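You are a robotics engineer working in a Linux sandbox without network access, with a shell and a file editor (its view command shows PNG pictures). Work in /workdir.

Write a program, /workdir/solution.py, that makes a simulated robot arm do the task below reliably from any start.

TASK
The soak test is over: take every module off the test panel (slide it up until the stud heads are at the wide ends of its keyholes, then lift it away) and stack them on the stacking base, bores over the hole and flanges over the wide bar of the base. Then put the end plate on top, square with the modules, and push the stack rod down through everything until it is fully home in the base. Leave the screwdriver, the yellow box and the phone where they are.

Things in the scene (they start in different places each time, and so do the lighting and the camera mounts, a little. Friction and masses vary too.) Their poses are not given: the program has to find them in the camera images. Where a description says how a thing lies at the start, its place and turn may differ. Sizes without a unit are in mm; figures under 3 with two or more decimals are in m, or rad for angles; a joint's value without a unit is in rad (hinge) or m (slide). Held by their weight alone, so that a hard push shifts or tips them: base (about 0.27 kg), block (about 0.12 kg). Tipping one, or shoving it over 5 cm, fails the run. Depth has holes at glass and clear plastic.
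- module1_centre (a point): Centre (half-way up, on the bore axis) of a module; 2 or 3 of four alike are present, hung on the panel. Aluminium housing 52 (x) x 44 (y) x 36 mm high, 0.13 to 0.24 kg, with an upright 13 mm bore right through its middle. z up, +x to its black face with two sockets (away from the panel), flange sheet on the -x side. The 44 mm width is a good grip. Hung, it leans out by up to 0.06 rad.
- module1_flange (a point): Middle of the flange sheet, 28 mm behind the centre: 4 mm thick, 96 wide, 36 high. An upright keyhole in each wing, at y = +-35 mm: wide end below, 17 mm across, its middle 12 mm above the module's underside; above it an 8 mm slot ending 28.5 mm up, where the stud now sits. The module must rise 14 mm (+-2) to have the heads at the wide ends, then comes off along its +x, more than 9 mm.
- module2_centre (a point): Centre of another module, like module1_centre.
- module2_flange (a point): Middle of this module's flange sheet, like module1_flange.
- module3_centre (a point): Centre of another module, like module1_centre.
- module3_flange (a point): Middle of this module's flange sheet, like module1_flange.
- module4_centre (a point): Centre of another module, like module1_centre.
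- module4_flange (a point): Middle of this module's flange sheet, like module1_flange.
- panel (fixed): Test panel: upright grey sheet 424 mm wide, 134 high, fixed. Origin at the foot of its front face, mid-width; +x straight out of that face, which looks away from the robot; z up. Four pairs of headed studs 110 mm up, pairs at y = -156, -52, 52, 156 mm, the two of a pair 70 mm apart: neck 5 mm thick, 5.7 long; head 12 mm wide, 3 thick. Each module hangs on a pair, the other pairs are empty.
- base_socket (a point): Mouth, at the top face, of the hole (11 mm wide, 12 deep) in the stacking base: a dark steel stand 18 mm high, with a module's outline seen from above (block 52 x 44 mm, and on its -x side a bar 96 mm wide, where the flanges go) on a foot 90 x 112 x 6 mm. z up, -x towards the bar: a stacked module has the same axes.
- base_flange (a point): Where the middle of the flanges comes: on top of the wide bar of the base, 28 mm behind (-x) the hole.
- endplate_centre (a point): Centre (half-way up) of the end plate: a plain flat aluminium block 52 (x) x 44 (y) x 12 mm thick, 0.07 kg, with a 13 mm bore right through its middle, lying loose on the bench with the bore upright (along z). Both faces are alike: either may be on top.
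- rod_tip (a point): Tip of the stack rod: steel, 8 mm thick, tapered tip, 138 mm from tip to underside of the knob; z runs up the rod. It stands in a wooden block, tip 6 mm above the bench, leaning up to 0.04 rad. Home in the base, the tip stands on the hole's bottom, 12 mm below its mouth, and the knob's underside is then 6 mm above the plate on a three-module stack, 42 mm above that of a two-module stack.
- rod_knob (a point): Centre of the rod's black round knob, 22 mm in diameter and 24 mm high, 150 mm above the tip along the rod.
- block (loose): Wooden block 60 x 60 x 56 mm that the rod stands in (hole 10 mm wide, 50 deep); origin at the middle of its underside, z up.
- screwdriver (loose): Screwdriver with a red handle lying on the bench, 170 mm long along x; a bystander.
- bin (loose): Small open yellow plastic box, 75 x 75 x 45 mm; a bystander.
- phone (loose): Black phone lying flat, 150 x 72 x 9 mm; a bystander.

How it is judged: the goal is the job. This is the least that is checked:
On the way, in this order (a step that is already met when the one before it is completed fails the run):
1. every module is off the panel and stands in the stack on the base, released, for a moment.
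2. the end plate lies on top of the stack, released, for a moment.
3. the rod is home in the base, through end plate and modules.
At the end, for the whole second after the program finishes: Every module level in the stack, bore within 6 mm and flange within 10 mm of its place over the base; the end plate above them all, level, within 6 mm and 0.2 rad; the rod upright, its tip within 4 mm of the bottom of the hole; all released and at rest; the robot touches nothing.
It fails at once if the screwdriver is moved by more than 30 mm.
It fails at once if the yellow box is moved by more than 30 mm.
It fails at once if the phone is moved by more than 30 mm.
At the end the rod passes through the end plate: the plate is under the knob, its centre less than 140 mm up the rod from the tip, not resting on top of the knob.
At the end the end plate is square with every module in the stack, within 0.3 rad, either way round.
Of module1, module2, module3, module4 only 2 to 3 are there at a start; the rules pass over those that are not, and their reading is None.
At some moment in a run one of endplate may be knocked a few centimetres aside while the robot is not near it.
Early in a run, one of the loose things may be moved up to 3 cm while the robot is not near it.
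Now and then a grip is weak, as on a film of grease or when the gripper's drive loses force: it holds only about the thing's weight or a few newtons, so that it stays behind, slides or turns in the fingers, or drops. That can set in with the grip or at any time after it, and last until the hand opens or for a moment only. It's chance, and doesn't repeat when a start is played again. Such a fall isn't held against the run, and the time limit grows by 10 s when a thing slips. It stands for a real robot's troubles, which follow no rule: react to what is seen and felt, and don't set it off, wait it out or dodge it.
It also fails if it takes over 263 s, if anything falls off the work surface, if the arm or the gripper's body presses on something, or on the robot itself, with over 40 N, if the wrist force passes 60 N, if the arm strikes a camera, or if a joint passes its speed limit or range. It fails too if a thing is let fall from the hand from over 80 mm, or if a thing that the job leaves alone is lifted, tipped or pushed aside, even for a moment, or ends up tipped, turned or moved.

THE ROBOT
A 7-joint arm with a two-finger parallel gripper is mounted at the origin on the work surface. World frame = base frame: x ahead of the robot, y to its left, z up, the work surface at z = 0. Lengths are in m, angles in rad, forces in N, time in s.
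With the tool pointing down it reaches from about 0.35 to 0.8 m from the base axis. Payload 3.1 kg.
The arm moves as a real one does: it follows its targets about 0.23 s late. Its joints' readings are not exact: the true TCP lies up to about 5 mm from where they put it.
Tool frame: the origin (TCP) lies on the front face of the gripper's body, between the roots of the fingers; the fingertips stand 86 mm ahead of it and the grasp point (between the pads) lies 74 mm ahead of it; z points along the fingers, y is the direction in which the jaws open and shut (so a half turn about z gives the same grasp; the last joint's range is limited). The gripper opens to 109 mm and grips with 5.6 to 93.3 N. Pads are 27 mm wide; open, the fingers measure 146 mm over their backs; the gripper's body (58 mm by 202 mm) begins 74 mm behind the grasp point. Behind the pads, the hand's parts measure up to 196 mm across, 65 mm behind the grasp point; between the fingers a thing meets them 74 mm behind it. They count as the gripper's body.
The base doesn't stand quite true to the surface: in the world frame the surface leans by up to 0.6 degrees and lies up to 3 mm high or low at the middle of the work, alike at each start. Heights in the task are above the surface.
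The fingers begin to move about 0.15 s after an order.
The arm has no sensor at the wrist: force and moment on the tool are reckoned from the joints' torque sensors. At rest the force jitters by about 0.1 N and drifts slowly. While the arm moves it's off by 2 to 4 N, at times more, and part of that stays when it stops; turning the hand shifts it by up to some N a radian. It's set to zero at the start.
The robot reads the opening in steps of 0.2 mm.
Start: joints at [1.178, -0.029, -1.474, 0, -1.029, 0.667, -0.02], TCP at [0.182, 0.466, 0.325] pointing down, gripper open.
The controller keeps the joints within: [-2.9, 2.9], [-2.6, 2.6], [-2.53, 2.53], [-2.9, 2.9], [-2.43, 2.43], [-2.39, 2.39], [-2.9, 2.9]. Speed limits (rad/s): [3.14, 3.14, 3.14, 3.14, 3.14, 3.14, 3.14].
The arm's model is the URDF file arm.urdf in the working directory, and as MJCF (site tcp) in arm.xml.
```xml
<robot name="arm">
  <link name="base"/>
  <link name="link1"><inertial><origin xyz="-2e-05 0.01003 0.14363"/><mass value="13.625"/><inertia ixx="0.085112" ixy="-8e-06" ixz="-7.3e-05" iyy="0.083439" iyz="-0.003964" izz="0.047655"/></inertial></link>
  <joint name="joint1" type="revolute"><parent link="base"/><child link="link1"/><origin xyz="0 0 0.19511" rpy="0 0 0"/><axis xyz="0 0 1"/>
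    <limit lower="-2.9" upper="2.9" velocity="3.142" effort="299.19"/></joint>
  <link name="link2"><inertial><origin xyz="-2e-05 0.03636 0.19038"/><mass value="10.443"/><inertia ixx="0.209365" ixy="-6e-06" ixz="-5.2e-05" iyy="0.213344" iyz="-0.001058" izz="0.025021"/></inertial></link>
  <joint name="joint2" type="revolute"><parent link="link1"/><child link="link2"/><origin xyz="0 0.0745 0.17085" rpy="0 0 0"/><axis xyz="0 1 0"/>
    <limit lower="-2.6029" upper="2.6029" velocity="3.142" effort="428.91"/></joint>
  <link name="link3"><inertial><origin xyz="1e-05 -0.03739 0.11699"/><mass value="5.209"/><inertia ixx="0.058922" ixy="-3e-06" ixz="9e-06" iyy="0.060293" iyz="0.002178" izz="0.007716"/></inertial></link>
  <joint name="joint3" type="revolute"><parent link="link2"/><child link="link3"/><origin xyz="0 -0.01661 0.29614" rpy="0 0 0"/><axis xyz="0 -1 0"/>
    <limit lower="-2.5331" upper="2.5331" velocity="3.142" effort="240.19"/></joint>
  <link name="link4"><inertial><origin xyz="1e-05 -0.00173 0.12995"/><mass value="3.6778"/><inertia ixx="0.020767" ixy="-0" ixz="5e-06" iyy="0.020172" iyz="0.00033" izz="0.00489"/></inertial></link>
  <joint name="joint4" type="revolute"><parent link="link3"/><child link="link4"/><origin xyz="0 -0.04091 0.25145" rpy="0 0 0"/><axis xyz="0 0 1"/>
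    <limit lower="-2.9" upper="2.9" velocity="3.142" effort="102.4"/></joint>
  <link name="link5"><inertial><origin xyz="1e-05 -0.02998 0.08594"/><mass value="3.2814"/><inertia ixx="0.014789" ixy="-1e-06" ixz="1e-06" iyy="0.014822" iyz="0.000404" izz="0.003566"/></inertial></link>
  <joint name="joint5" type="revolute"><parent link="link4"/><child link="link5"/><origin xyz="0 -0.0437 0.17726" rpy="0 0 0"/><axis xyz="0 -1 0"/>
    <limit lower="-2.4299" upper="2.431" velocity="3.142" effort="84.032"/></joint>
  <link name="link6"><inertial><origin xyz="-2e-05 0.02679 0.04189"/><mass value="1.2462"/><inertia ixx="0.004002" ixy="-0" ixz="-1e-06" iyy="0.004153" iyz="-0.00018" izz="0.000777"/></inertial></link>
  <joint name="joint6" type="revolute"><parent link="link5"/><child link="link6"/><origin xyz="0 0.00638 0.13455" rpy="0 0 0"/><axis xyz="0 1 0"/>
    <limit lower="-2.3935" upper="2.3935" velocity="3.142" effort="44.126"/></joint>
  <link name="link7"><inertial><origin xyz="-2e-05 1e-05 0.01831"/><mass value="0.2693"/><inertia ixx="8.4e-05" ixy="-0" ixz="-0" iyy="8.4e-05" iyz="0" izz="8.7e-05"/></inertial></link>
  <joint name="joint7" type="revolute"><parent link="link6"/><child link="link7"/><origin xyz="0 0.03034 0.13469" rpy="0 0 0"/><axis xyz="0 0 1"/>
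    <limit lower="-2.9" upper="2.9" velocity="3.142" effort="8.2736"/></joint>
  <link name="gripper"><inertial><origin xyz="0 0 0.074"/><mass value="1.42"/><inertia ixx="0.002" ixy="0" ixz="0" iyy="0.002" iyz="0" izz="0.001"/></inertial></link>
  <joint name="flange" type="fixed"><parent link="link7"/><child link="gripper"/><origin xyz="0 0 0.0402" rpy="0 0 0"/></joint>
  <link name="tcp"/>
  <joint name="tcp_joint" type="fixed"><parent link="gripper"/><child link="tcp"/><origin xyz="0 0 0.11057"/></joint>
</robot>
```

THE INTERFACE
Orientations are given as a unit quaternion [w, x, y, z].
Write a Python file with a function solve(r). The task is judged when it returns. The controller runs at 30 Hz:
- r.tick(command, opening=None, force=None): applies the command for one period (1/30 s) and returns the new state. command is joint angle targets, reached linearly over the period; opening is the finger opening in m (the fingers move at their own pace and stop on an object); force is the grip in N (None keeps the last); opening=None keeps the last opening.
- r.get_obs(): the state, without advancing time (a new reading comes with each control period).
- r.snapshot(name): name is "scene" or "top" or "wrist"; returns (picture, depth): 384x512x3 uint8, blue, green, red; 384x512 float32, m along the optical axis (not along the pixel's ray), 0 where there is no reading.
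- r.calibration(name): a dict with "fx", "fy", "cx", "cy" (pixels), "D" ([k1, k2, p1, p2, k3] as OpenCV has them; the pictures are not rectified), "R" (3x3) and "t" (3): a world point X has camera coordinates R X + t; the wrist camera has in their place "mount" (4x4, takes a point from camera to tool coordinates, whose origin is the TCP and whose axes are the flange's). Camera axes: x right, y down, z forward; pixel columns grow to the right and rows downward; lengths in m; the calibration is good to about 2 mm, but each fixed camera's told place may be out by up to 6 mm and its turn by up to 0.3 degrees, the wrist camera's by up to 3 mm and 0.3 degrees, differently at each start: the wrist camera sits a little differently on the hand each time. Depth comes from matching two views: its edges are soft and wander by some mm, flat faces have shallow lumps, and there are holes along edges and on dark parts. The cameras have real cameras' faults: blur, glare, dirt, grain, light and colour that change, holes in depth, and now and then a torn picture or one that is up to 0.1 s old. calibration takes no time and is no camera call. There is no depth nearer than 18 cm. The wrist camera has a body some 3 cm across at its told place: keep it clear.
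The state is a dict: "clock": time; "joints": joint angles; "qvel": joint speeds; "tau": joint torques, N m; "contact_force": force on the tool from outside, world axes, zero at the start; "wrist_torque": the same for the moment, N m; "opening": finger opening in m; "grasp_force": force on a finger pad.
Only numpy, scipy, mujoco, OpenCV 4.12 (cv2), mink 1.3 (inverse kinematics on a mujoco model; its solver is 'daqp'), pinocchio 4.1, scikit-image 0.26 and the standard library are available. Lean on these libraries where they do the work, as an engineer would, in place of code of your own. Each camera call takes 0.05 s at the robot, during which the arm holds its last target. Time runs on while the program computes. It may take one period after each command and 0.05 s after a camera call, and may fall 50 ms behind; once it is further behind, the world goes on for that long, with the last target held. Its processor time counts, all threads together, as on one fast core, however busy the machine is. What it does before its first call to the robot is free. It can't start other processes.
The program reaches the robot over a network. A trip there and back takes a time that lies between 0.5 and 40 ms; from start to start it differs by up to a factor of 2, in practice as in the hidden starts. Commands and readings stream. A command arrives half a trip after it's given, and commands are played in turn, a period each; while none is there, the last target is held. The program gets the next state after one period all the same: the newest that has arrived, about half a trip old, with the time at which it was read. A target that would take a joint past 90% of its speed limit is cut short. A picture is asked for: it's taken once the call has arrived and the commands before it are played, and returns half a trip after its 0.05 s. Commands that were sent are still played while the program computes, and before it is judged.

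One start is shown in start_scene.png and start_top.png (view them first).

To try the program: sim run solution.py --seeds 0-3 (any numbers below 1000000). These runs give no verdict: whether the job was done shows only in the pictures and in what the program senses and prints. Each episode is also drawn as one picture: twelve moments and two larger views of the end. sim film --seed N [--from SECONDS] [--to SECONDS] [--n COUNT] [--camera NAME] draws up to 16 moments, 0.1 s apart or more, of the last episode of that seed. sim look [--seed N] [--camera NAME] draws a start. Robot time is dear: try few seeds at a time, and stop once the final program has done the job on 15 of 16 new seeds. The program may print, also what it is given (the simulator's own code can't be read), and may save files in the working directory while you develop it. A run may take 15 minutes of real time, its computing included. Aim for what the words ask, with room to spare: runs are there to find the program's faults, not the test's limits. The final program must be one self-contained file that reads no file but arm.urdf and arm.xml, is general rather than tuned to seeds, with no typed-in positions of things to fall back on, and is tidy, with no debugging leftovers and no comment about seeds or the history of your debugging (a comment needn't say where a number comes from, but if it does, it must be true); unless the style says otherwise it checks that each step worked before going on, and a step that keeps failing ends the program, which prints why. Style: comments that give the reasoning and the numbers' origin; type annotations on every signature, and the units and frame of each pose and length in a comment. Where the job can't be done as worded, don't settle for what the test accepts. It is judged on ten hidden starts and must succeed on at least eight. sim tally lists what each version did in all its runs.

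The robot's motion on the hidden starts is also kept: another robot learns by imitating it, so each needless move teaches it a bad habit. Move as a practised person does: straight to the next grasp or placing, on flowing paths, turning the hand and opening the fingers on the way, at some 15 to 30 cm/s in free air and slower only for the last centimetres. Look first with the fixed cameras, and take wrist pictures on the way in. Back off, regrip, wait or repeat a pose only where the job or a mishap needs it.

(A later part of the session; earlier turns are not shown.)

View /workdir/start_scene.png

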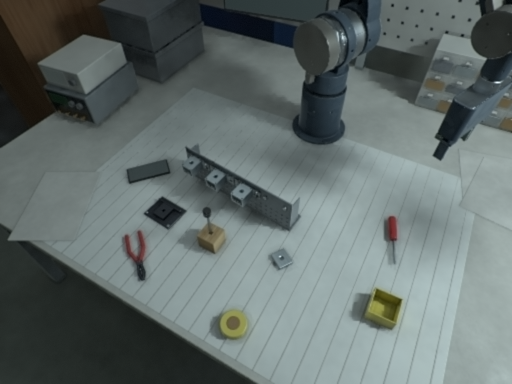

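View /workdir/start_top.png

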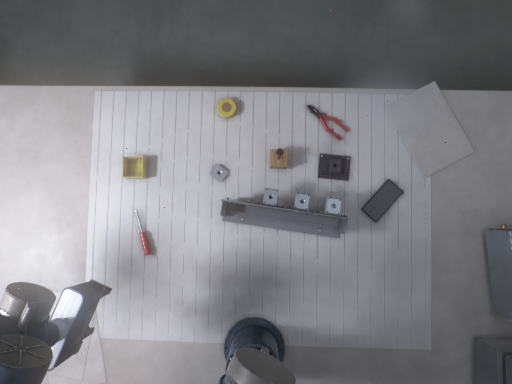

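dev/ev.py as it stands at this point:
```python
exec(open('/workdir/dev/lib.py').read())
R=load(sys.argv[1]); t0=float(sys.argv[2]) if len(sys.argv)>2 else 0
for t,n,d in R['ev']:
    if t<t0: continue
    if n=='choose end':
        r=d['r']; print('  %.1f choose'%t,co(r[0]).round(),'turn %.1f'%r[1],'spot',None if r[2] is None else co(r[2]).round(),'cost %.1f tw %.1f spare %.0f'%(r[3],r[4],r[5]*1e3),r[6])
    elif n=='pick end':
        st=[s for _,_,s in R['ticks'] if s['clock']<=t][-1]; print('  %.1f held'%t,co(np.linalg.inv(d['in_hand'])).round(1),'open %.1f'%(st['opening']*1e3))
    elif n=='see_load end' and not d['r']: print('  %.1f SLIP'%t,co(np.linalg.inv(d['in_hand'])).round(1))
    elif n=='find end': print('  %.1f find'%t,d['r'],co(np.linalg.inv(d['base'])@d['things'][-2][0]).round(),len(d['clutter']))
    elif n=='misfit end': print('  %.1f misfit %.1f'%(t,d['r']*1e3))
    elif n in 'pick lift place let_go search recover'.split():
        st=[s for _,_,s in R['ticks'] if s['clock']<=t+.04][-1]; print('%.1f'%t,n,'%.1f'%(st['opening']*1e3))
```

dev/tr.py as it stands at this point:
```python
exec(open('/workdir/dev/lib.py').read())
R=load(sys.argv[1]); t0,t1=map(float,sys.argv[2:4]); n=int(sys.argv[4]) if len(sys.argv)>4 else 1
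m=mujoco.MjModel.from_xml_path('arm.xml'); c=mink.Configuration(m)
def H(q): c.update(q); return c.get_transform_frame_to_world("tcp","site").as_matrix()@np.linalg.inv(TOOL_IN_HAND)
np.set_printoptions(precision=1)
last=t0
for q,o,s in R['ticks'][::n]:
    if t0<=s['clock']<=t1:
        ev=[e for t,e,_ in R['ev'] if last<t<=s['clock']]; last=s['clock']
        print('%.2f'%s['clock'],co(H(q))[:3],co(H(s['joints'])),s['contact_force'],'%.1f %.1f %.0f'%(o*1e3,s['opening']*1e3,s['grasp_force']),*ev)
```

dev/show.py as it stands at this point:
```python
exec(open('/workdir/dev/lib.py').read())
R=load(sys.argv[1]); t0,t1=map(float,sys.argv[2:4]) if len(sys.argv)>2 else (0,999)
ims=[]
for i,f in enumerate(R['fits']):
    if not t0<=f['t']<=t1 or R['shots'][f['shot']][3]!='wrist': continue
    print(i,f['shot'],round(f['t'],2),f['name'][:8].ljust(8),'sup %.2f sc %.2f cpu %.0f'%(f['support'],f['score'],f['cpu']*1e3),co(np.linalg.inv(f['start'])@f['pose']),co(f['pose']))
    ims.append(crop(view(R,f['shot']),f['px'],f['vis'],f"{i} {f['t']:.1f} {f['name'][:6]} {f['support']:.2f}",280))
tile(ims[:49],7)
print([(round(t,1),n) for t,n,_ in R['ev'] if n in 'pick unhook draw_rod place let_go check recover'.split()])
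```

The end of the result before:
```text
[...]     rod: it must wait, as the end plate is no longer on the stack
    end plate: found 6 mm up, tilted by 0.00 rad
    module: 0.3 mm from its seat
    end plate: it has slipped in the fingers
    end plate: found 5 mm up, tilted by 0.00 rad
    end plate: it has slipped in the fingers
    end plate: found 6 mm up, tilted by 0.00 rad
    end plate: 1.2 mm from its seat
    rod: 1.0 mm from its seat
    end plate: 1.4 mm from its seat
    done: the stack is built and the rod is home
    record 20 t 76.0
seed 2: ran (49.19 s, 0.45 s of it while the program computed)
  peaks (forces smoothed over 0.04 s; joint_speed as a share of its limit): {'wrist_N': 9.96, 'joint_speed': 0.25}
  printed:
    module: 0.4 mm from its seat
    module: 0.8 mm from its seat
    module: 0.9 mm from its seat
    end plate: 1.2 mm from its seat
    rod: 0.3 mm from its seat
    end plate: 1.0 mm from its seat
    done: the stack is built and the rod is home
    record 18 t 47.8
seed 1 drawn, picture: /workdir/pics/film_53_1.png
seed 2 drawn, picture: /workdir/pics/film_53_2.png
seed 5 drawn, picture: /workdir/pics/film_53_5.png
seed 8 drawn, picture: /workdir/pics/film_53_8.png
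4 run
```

```bash
cd /workdir && python3 dev/ev.py 19 7 | head -40; python3 dev/tr.py 19 11.5 14 3 | cut -c1-150; python3 dev/ev.py 20 26; python3 dev/show.py 20 32 52 | cut -c1-170
```

View /workdir/pics/v.png

```text
8.5 let_go 43.9
  9.3 misfit 0.8
9.3 pick 68.1
  9.3 choose [ 0.  0.  2.  0. -0.  0.] turn 0.0 spot None cost 0.2 tw 0.0 spare 24 False
  10.7 choose [ 0.  0.  2.  0. -0.  0.] turn 0.0 spot None cost 0.1 tw 0.0 spare 24 False
  12.1 held [ 0.6  0.3  1.9  0.  -1.2  0. ] open 43.9
12.1 lift 43.9
  12.9 SLIP [ 0.6  0.3  1.9  0.  -1.2  0. ]
  13.0 SLIP [ 0.6  0.3  1.9  0.  -1.2  0. ]
14.1 let_go 43.9
14.7 recover 68.1
14.7 let_go 68.1
15.3 pick 74.0
  15.3 choose [ 0.  0.  2.  0. -0.  0.] turn 0.0 spot None cost 0.1 tw 0.0 spare 24 False
  15.4 choose [ 0.  0.  2.  0. -0.  0.] turn 0.0 spot None cost 0.1 tw 0.0 spare 24 False
  17.4 held [ 0.7 -0.1  1.7  0.  -1.3  0. ] open 43.9
17.4 lift 43.9
18.5 place 43.9
20.9 let_go 43.9
  21.6 misfit 0.9
21.6 pick 68.1
  21.6 choose [   0.    0.    8. 3142.   -0.    0.] turn 3.1 spot None cost 0.4 tw 0.0 spare 24 False
  23.2 choose [    0.     0.     8. -1571.     0.     0.] turn 3.1 spot None cost 1.7 tw 0.0 spare 24 False
  25.3 held [   -0.2    -0.2     8.  -1570.8    -0.5     0. ] open 51.8
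25.3 lift 51.8
25.3 place 51.8
25.7 recover 23.1
25.7 let_go 23.1
26.5 pick 76.0
  26.5 choose [    0.     0.     8. -1571.     0.     0.] turn 3.1 spot None cost 2.0 tw 0.0 spare 24 False
  27.4 choose [    0.     0.     8. -1571.     0.     0.] turn 3.1 spot None cost 1.6 tw 0.0 spare 24 False
  29.0 held [   -0.4     0.5     5.2 -1570.8    -0.4     0. ] open 51.8
29.0 lift 51.8
29.0 place 51.8
  30.8 SLIP [   -0.4     0.5     5.2 -1570.8    -0.4     0. ]
32.0 let_go 51.8
  32.8 misfit 0.8
32.8 pick 76.0
  32.8 choose [ 0.  0.  1.  0. -0.  0.] turn 0.0 spot None cost 1.6 tw 0.0 spare 24 False
  37.0 held [ 0.3  0.1  1.1  0.  -0.4  0. ] open 21.5
11.54 [ 508.2 -111.7   98.7] [ 508.4 -111.7  107.5 -113.9   58.6   10.6] [ 5.6 -1.9  0.4] 68.0 68.1 0
11.64 [ 508.3 -111.8  100.4] [ 507.9 -111.5  102.8 -114.    58.8   10.9] [ 5.2 -1.5  0.5] 68.0 68.1 0 feel_down end
11.74 [ 508.3 -111.8  100.6] [ 508.  -111.4  101.1 -114.    58.3   11. ] [ 5.1 -1.5  0.2] 0.0 68.1 0
11.84 [ 508.3 -111.8  100.6] [ 509.1 -111.7  101.2 -114.1   55.5   10.6] [ 4.8 -1.6  0.7] 0.0 64.8 0
11.94 [ 508.3 -111.8  100.6] [ 508.9 -111.6  100.9 -114.1   55.7   10.7] [ 4.5 -1.6  0.2] 0.0 47.8 0
12.10 [ 508.3 -111.8  100.6] [ 508.8 -111.7  100.9 -113.7   55.8   10.6] [ 4.8 -1.9  2.1] 0.0 43.9 25 pick end lift unhook
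12.20 [ 508.3 -111.8  102. ] [ 508.8 -111.7  100.8 -113.7   55.9   10.9] [ 5.2 -1.9  1.1] 0.0 43.9 7
12.30 [ 508.5 -111.9  107.1] [ 508.2 -111.6  100.6 -114.    57.    11.1] [ 5.  -1.8  0.1] 0.0 43.9 5
12.40 [ 508.7 -111.9  112.5] [ 507.5 -111.5  101.4 -114.1   59.1   11.4] [ 5.3 -2.3 -1. ] 0.0 43.9 5
12.50 [ 508.8 -112.   115.8] [ 507.3 -111.5  105.5 -114.2   60.2   11.5] [ 4.7 -1.8 -1.7] 0.0 43.9 5
12.60 [ 508.7 -112.   115.3] [ 508.9 -111.8  110.8 -114.3   56.7   11.2] [ 4.5 -1.5 -0.4] 0.0 43.9 5
12.70 [ 508.7 -112.   114.6] [ 509.4 -111.9  113.8 -114.4   55.3   11.1] [ 4.5 -1.5 -0.3] 0.0 43.9 5
12.86 [ 508.7 -112.   114.6] [ 508.9 -111.8  114.2 -114.4   56.6   11.2] [ 4.6 -2.1 -0.5] 0.0 43.9 5 see_load see_load end see_load
13.03 [ 508.7 -112.   114.6] [ 508.5 -111.8  114.4 -114.5   57.5   11.3] [ 4.8 -2.  -0.5] 0.0 43.9 5 see_load end feel_down
13.12 [ 508.7 -112.   114. ] [ 508.4 -111.8  114.4 -114.6   57.8   11.4] [ 4.7 -1.8 -0.7] 0.0 43.9 5
13.22 [ 508.6 -111.9  112.1] [ 508.4 -111.8  114.4 -114.7   57.8   11.4] [ 4.8 -1.8 -0.3] 0.0 43.9 5
13.32 [ 508.6 -111.9  110.1] [ 508.4 -111.8  114.4 -114.6   57.8   11.4] [ 4.3 -1.8 -0. ] 0.0 43.9 5
13.43 [ 508.5 -111.9  108.3] [ 508.9 -111.8  113.7 -114.7   56.4   11.3] [ 4.3 -1.5  0.5] 0.0 43.9 5
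13.53 [ 508.5 -111.8  106.6] [ 509.  -111.8  111.6 -114.6   55.9   11.3] [ 4.4 -1.3  0.6] 0.0 43.9 5
13.62 [ 508.4 -111.8  104.8] [ 508.5 -111.8  109.2 -114.7   57.    11.4] [ 4.6 -1.8  1. ] 0.0 43.9 5
13.72 [ 508.4 -111.8  103.1] [ 508.4 -111.7  107.2 -114.7   57.3   11.4] [ 4.5 -1.3  0.9] 0.0 43.9 5
13.82 [ 508.3 -111.8  101.3] [ 508.4 -111.7  105.4 -114.7   57.1   11.4] [ 4.8 -1.1  0.7] 0.0 43.9 5
13.93 [ 508.3 -111.8  100.1] [ 508.4 -111.7  103.6 -114.8   57.1   11.4] [ 4.9 -1.2  1.2] 0.0 43.9 5
26.2 recover 46.0
26.2 let_go 46.0
26.8 search 52.0
  29.4 find True [  -27.    92.   -12. -1267.     8.     9.] 2
  29.7 misfit 0.3
  29.7 choose [   0.    0.   10. 3142.  150.    0.] turn 0.0 spot None cost 3.1 tw 0.0 spare 24 False
29.7 pick 99.9
  29.7 choose [   0.    0.   10. 3142.  150.    0.] turn 0.0 spot None cost 3.1 tw 0.0 spare 24 False
  32.9 held [  -0.8   -0.2    9.9 3141.6  149.7    0. ] open 43.8
32.9 lift 43.8
32.9 place 43.8
  34.9 SLIP [  -0.8   -0.2    9.9 3141.6  149.7    0. ]
  35.0 SLIP [  -0.8   -0.2    9.9 3141.6  149.7    0. ]
35.0 recover 43.6
35.0 lift 43.6
  37.9 choose [   0.    0.   10. 3142.  150.    0.] turn 0.0 spot [  621.   143.     7. -2572.    -0.    -8.] cost 6.8 tw 0.0 spare 24 False
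37.9 place 43.6
41.9 let_go 43.6
42.5 search 68.1
  43.7 find True [   19.  -167.   -15. -2339.    -0.    14.] 2
43.7 pick 99.9
  43.7 choose [   0.    0.    8. 3142.   -0.    0.] turn 3.1 spot None cost 1.1 tw 0.0 spare 24 False
  45.3 choose [   0.    0.    8. 3142.   -0.    0.] turn 3.1 spot None cost 0.8 tw 0.0 spare 24 False
  46.6 held [  -0.5    0.1    8.6 3141.6   -0.8    0. ] open 43.8
46.6 lift 43.8
46.6 place 43.8
  48.1 SLIP [  -0.5    0.1    8.6 3141.6   -0.8    0. ]
  48.5 SLIP [  -0.5    0.1    8.6 3141.6   -0.8    0. ]
48.5 recover 43.8
48.5 lift 43.8
  49.7 choose [   0.    0.    8. 3142.   -0.    0.] turn 0.0 spot [  623.   153.     7. -2572.    -0.    -8.] cost 6.3 tw 0.0 spare 24 False
49.7 place 43.8
53.9 let_go 43.8
54.5 search 68.1
  56.1 find True [  22. -154.  -12.  735.    5.   -6.] 3
56.1 pick 99.9
  56.1 choose [-11.   0.   8.   0.  -0.   0.] turn 0.0 spot None cost 1.7 tw 0.0 spare 24 False
  57.8 choose [ 0.  0.  8.  0. -0.  0.] turn 0.0 spot None cost 0.8 tw 0.0 spare 24 False
  59.2 held [ 0.6  0.2  8.   0.  -0.6  0. ] open 43.8
59.2 lift 43.8
59.2 place 43.8
61.9 let_go 43.8
  62.6 misfit 1.2
62.6 pick 68.1
  62.6 choose [ 0.  0.  1.  0. -0.  0.] turn 0.0 spot None cost 0.1 tw 0.0 spare 24 False
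  66.8 held [-0.2 -0.  -0.3  0.  -0.5 -0. ] open 21.5
66.8 lift 21.5
67.3 place 21.5
  69.6 misfit 0.9
  70.2 misfit 0.8
74.9 let_go 21.5
  75.6 misfit 1.0
  75.7 misfit 1.4
82 36 32.91 edges_th sup 0.45 sc 0.43 cpu 16 [-0.64 -0.15  0.    0.   -0.   -0.  ] [ 630.6   404.37   18.58 1657.26  132.32   -7.06]
83 37 34.92 edges_th sup 0.56 sc 0.47 cpu 18 [ 2.06  0.47  0.    0.   -0.    0.  ] [ 637.23  308.14  156.44 2905.51  151.79  -12.48]
84 38 35.02 edges_th sup 0.54 sc 0.49 cpu 15 [2.04 0.49 0.   0.   0.   0.  ] [ 636.07  308.37  146.95 2915.95  149.44  -11.06]
85 39 37.93 base_edg sup 0.96 sc 0.85 cpu 31 [-0.04  0.42 -2.32  0.82  0.    0.  ] [ 636.93  309.21   18.04 -215.54    5.59    5.45]
86 42 43.71 plate_ed sup 0.46 sc 0.52 cpu 20 [ -1.79  -0.33  -0.07 -10.95  -2.94   0.94] [619.12 142.7    4.79 741.18   8.59   8.99]
87 42 43.71 plate_ed sup 0.37 sc 0.52 cpu 12 [  1.43   0.56  -0.08 -15.32   2.96  -0.73] [  619.54   142.79     4.77 -2404.78    -8.6     -8.72]
88 42 43.71 plate_ed sup 0.41 sc 0.52 cpu 12 [ 1.8  -0.46  0.05 11.18 -2.87 -1.17] [  619.2    142.6      4.81 -2400.64    -8.66  3132.38]
89 42 43.71 plate_ed sup 0.41 sc 0.52 cpu 16 [-1.92  0.55  0.04 10.66  3.05  1.17] [  619.18   142.45     4.82   741.47     8.48 -3132.37]
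90 42 43.71 plate_ed sup 0.37 sc 0.52 cpu 19 [  1.43   0.56  -0.08 -15.32   2.96  -0.73] [  619.54   142.79     4.77 -2404.79    -8.6     -8.72]
91 42 43.71 plate_ed sup 0.46 sc 0.52 cpu 16 [ -1.79  -0.33  -0.07 -10.96  -2.95   0.94] [619.12 142.7    4.79 741.16   8.58   8.99]
92 42 43.71 plate_ed sup 0.41 sc 0.52 cpu 16 [-1.92  0.55  0.04 10.66  3.05  1.17] [  619.18   142.45     4.82   741.46     8.48 -3132.37]
93 42 43.71 plate_ed sup 0.41 sc 0.52 cpu 16 [ 1.8  -0.46  0.05 11.18 -2.87 -1.17] [  619.2    142.6      4.81 -2400.65    -8.66  3132.38]
94 42 43.71 plate_ed sup 0.57 sc 0.57 cpu 16 [ 0.28 -3.12 -0.19 52.77 -1.01 -0.93] [  619.58   142.5      4.65 -2590.52   -18.51   -16.97]
95 42 43.71 plate_ed sup 0.56 sc 0.57 cpu 12 [-0.25  3.14 -0.19 51.38  1.57  0.33] [619.59 142.53   4.64 549.69  19.09  16.35]
96 42 43.71 plate_ed sup 0.58 sc 0.57 cpu 16 [ -0.31  -3.15   0.24 -51.35  -1.11   0.81] [  619.53   142.51     4.6    549.65    18.63 -3124.77]
97 42 43.71 plate_ed sup 0.56 sc 0.57 cpu 20 [  0.3    3.1    0.21 -54.11   0.71  -0.68] [  619.57   142.47     4.63 -2589.19   -18.18  3124.85]
98 42 43.71 plate_ed sup 0.39 sc 0.51 cpu 20 [ 0.38 -3.27 -0.09 25.94 -0.66 -1.43] [  618.53   143.36     4.75 -2752.83   -11.48    -7.02]
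99 42 43.71 plate_ed sup 0.38 sc 0.51 cpu 20 [-0.48  3.21 -0.06 24.75  0.75  2.79] [618.46 143.27   4.79 387.57  11.57   8.37]
100 42 43.71 plate_ed sup 0.39 sc 0.50 cpu 16 [ -0.49  -3.17   0.07 -23.99  -0.79   2.19] [  618.47   143.22     4.78   386.81    11.62 -3133.84]
101 42 43.71 plate_ed sup 0.39 sc 0.50 cpu 16 [  0.27   2.94   0.07 -15.05   0.49  -2.32] [  618.75   143.09     4.77 -2763.72   -11.38  3133.8 ]
102 42 43.71 plate_ed sup 0.55 sc 0.57 cpu 12 [ -0.31  -3.13   0.2  -50.67  -0.68   0.37] [  619.55   142.49     4.63   550.54    18.18 -3125.19]
103 42 43.71 plate_ed sup 0.55 sc 0.57 cpu 12 [  0.34   3.1    0.18 -51.21   0.9   -0.89] [  619.53   142.46     4.65 -2590.51   -18.39  3124.65]
104 42 43.71 plate_ed sup 0.58 sc 0.57 cpu 16 [ 0.26 -3.13 -0.18 52.22 -1.04 -0.63] [  619.59   142.52     4.66 -2589.49   -18.52   -16.69]
105 42 43.71 plate_ed sup 0.55 sc 0.57 cpu 12 [-0.3   3.1  -0.18 51.47  1.08  0.33] [619.57 142.47   4.65 551.35  18.57  16.38]
106 42 43.71 plate_ed sup 0.63 sc 0.60 cpu 12 [-2.56 -3.17  0.6  23.14 -4.55 -4.25] [  619.21   142.12     4.38 -2554.49     1.18 -3135.59]
107 42 43.71 plate_ed sup 0.57 sc 0.61 cpu 16 [ 2.76  3.22  0.47 24.94  2.48  3.6 ] [ 619.4   142.2     4.52  585.28    0.87 3134.93]
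108 42 43.71 plate_ed sup 0.59 sc 0.60 cpu 16 [  2.69  -3.2   -0.52 -23.88  -2.9    3.64] [619.33 142.18   4.47 586.35   0.47  -6.62]
109 42 43.71 plate_ed sup 0.61 sc 0.61 cpu 16 [ -2.64   3.17  -0.57 -23.66   3.31  -3.95] [  619.28   142.18     4.42 -2555.02    -0.05     6.3 ]
110 43 45.23 edges_th sup 0.75 sc 0.63 cpu 16 [ -1.09   1.08   0.67 -18.99   0.     0.  ] [  620.78   141.87     7.11 -2574.03     1.63    -8.16]
111 44 45.64 edges_th sup 0.83 sc 0.68 cpu 24 [-0.59 -0.25  0.99 -6.72  0.    0.  ] [  620.97   142.2      7.47 -2580.77     1.6     -8.11]
112 45 46.6 edges_th sup 0.73 sc 0.60 cpu 16 [-0.18  0.14  0.    0.   -0.   -0.  ] [620.9  141.69  14.96 560.5   -2.38   7.89]
113 46 48.08 edges_th sup 0.37 sc 0.54 cpu 18 [ 0.23  0.67 -0.    0.    0.    0.  ] [ 637.62  307.73  150.8  -191.53    4.08    7.94]
114 47 48.17 edges_th sup 0.43 sc 0.56 cpu 15 [ 0.28 -0.99  0.    0.   -0.   -0.  ] [ 636.58  306.43  144.03 -204.95    7.33    5.36]
115 47 48.21 base_edg sup 0.87 sc 0.79 cpu 25 [-0.96 -1.01 -2.27 -0.78  0.    0.  ] [ 635.82  308.57   17.38 -216.28    6.66    5.31]
116 48 48.52 edges_th sup 0.35 sc 0.56 cpu 21 [0.41 0.34 0.   0.   0.   0.  ] [ 638.48  308.08  130.04 -215.93    4.99    5.76]
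117 49 49.74 base_edg sup 0.93 sc 0.84 cpu 27 [ 0.24  0.65 -2.54  0.36  0.    0.  ] [ 636.87  309.17   17.8  -215.89    5.7     5.57]
[(0.0, 'pick'), (3.9, 'lift'), (5.0, 'place'), (7.1, 'let_go'), (7.7, 'seated'), (8.0, 'pick'), (11.0, 'lift'), (12.1, 'place'), (14.8, 'let_go'), (15.4, 'seated'), (15.5
```

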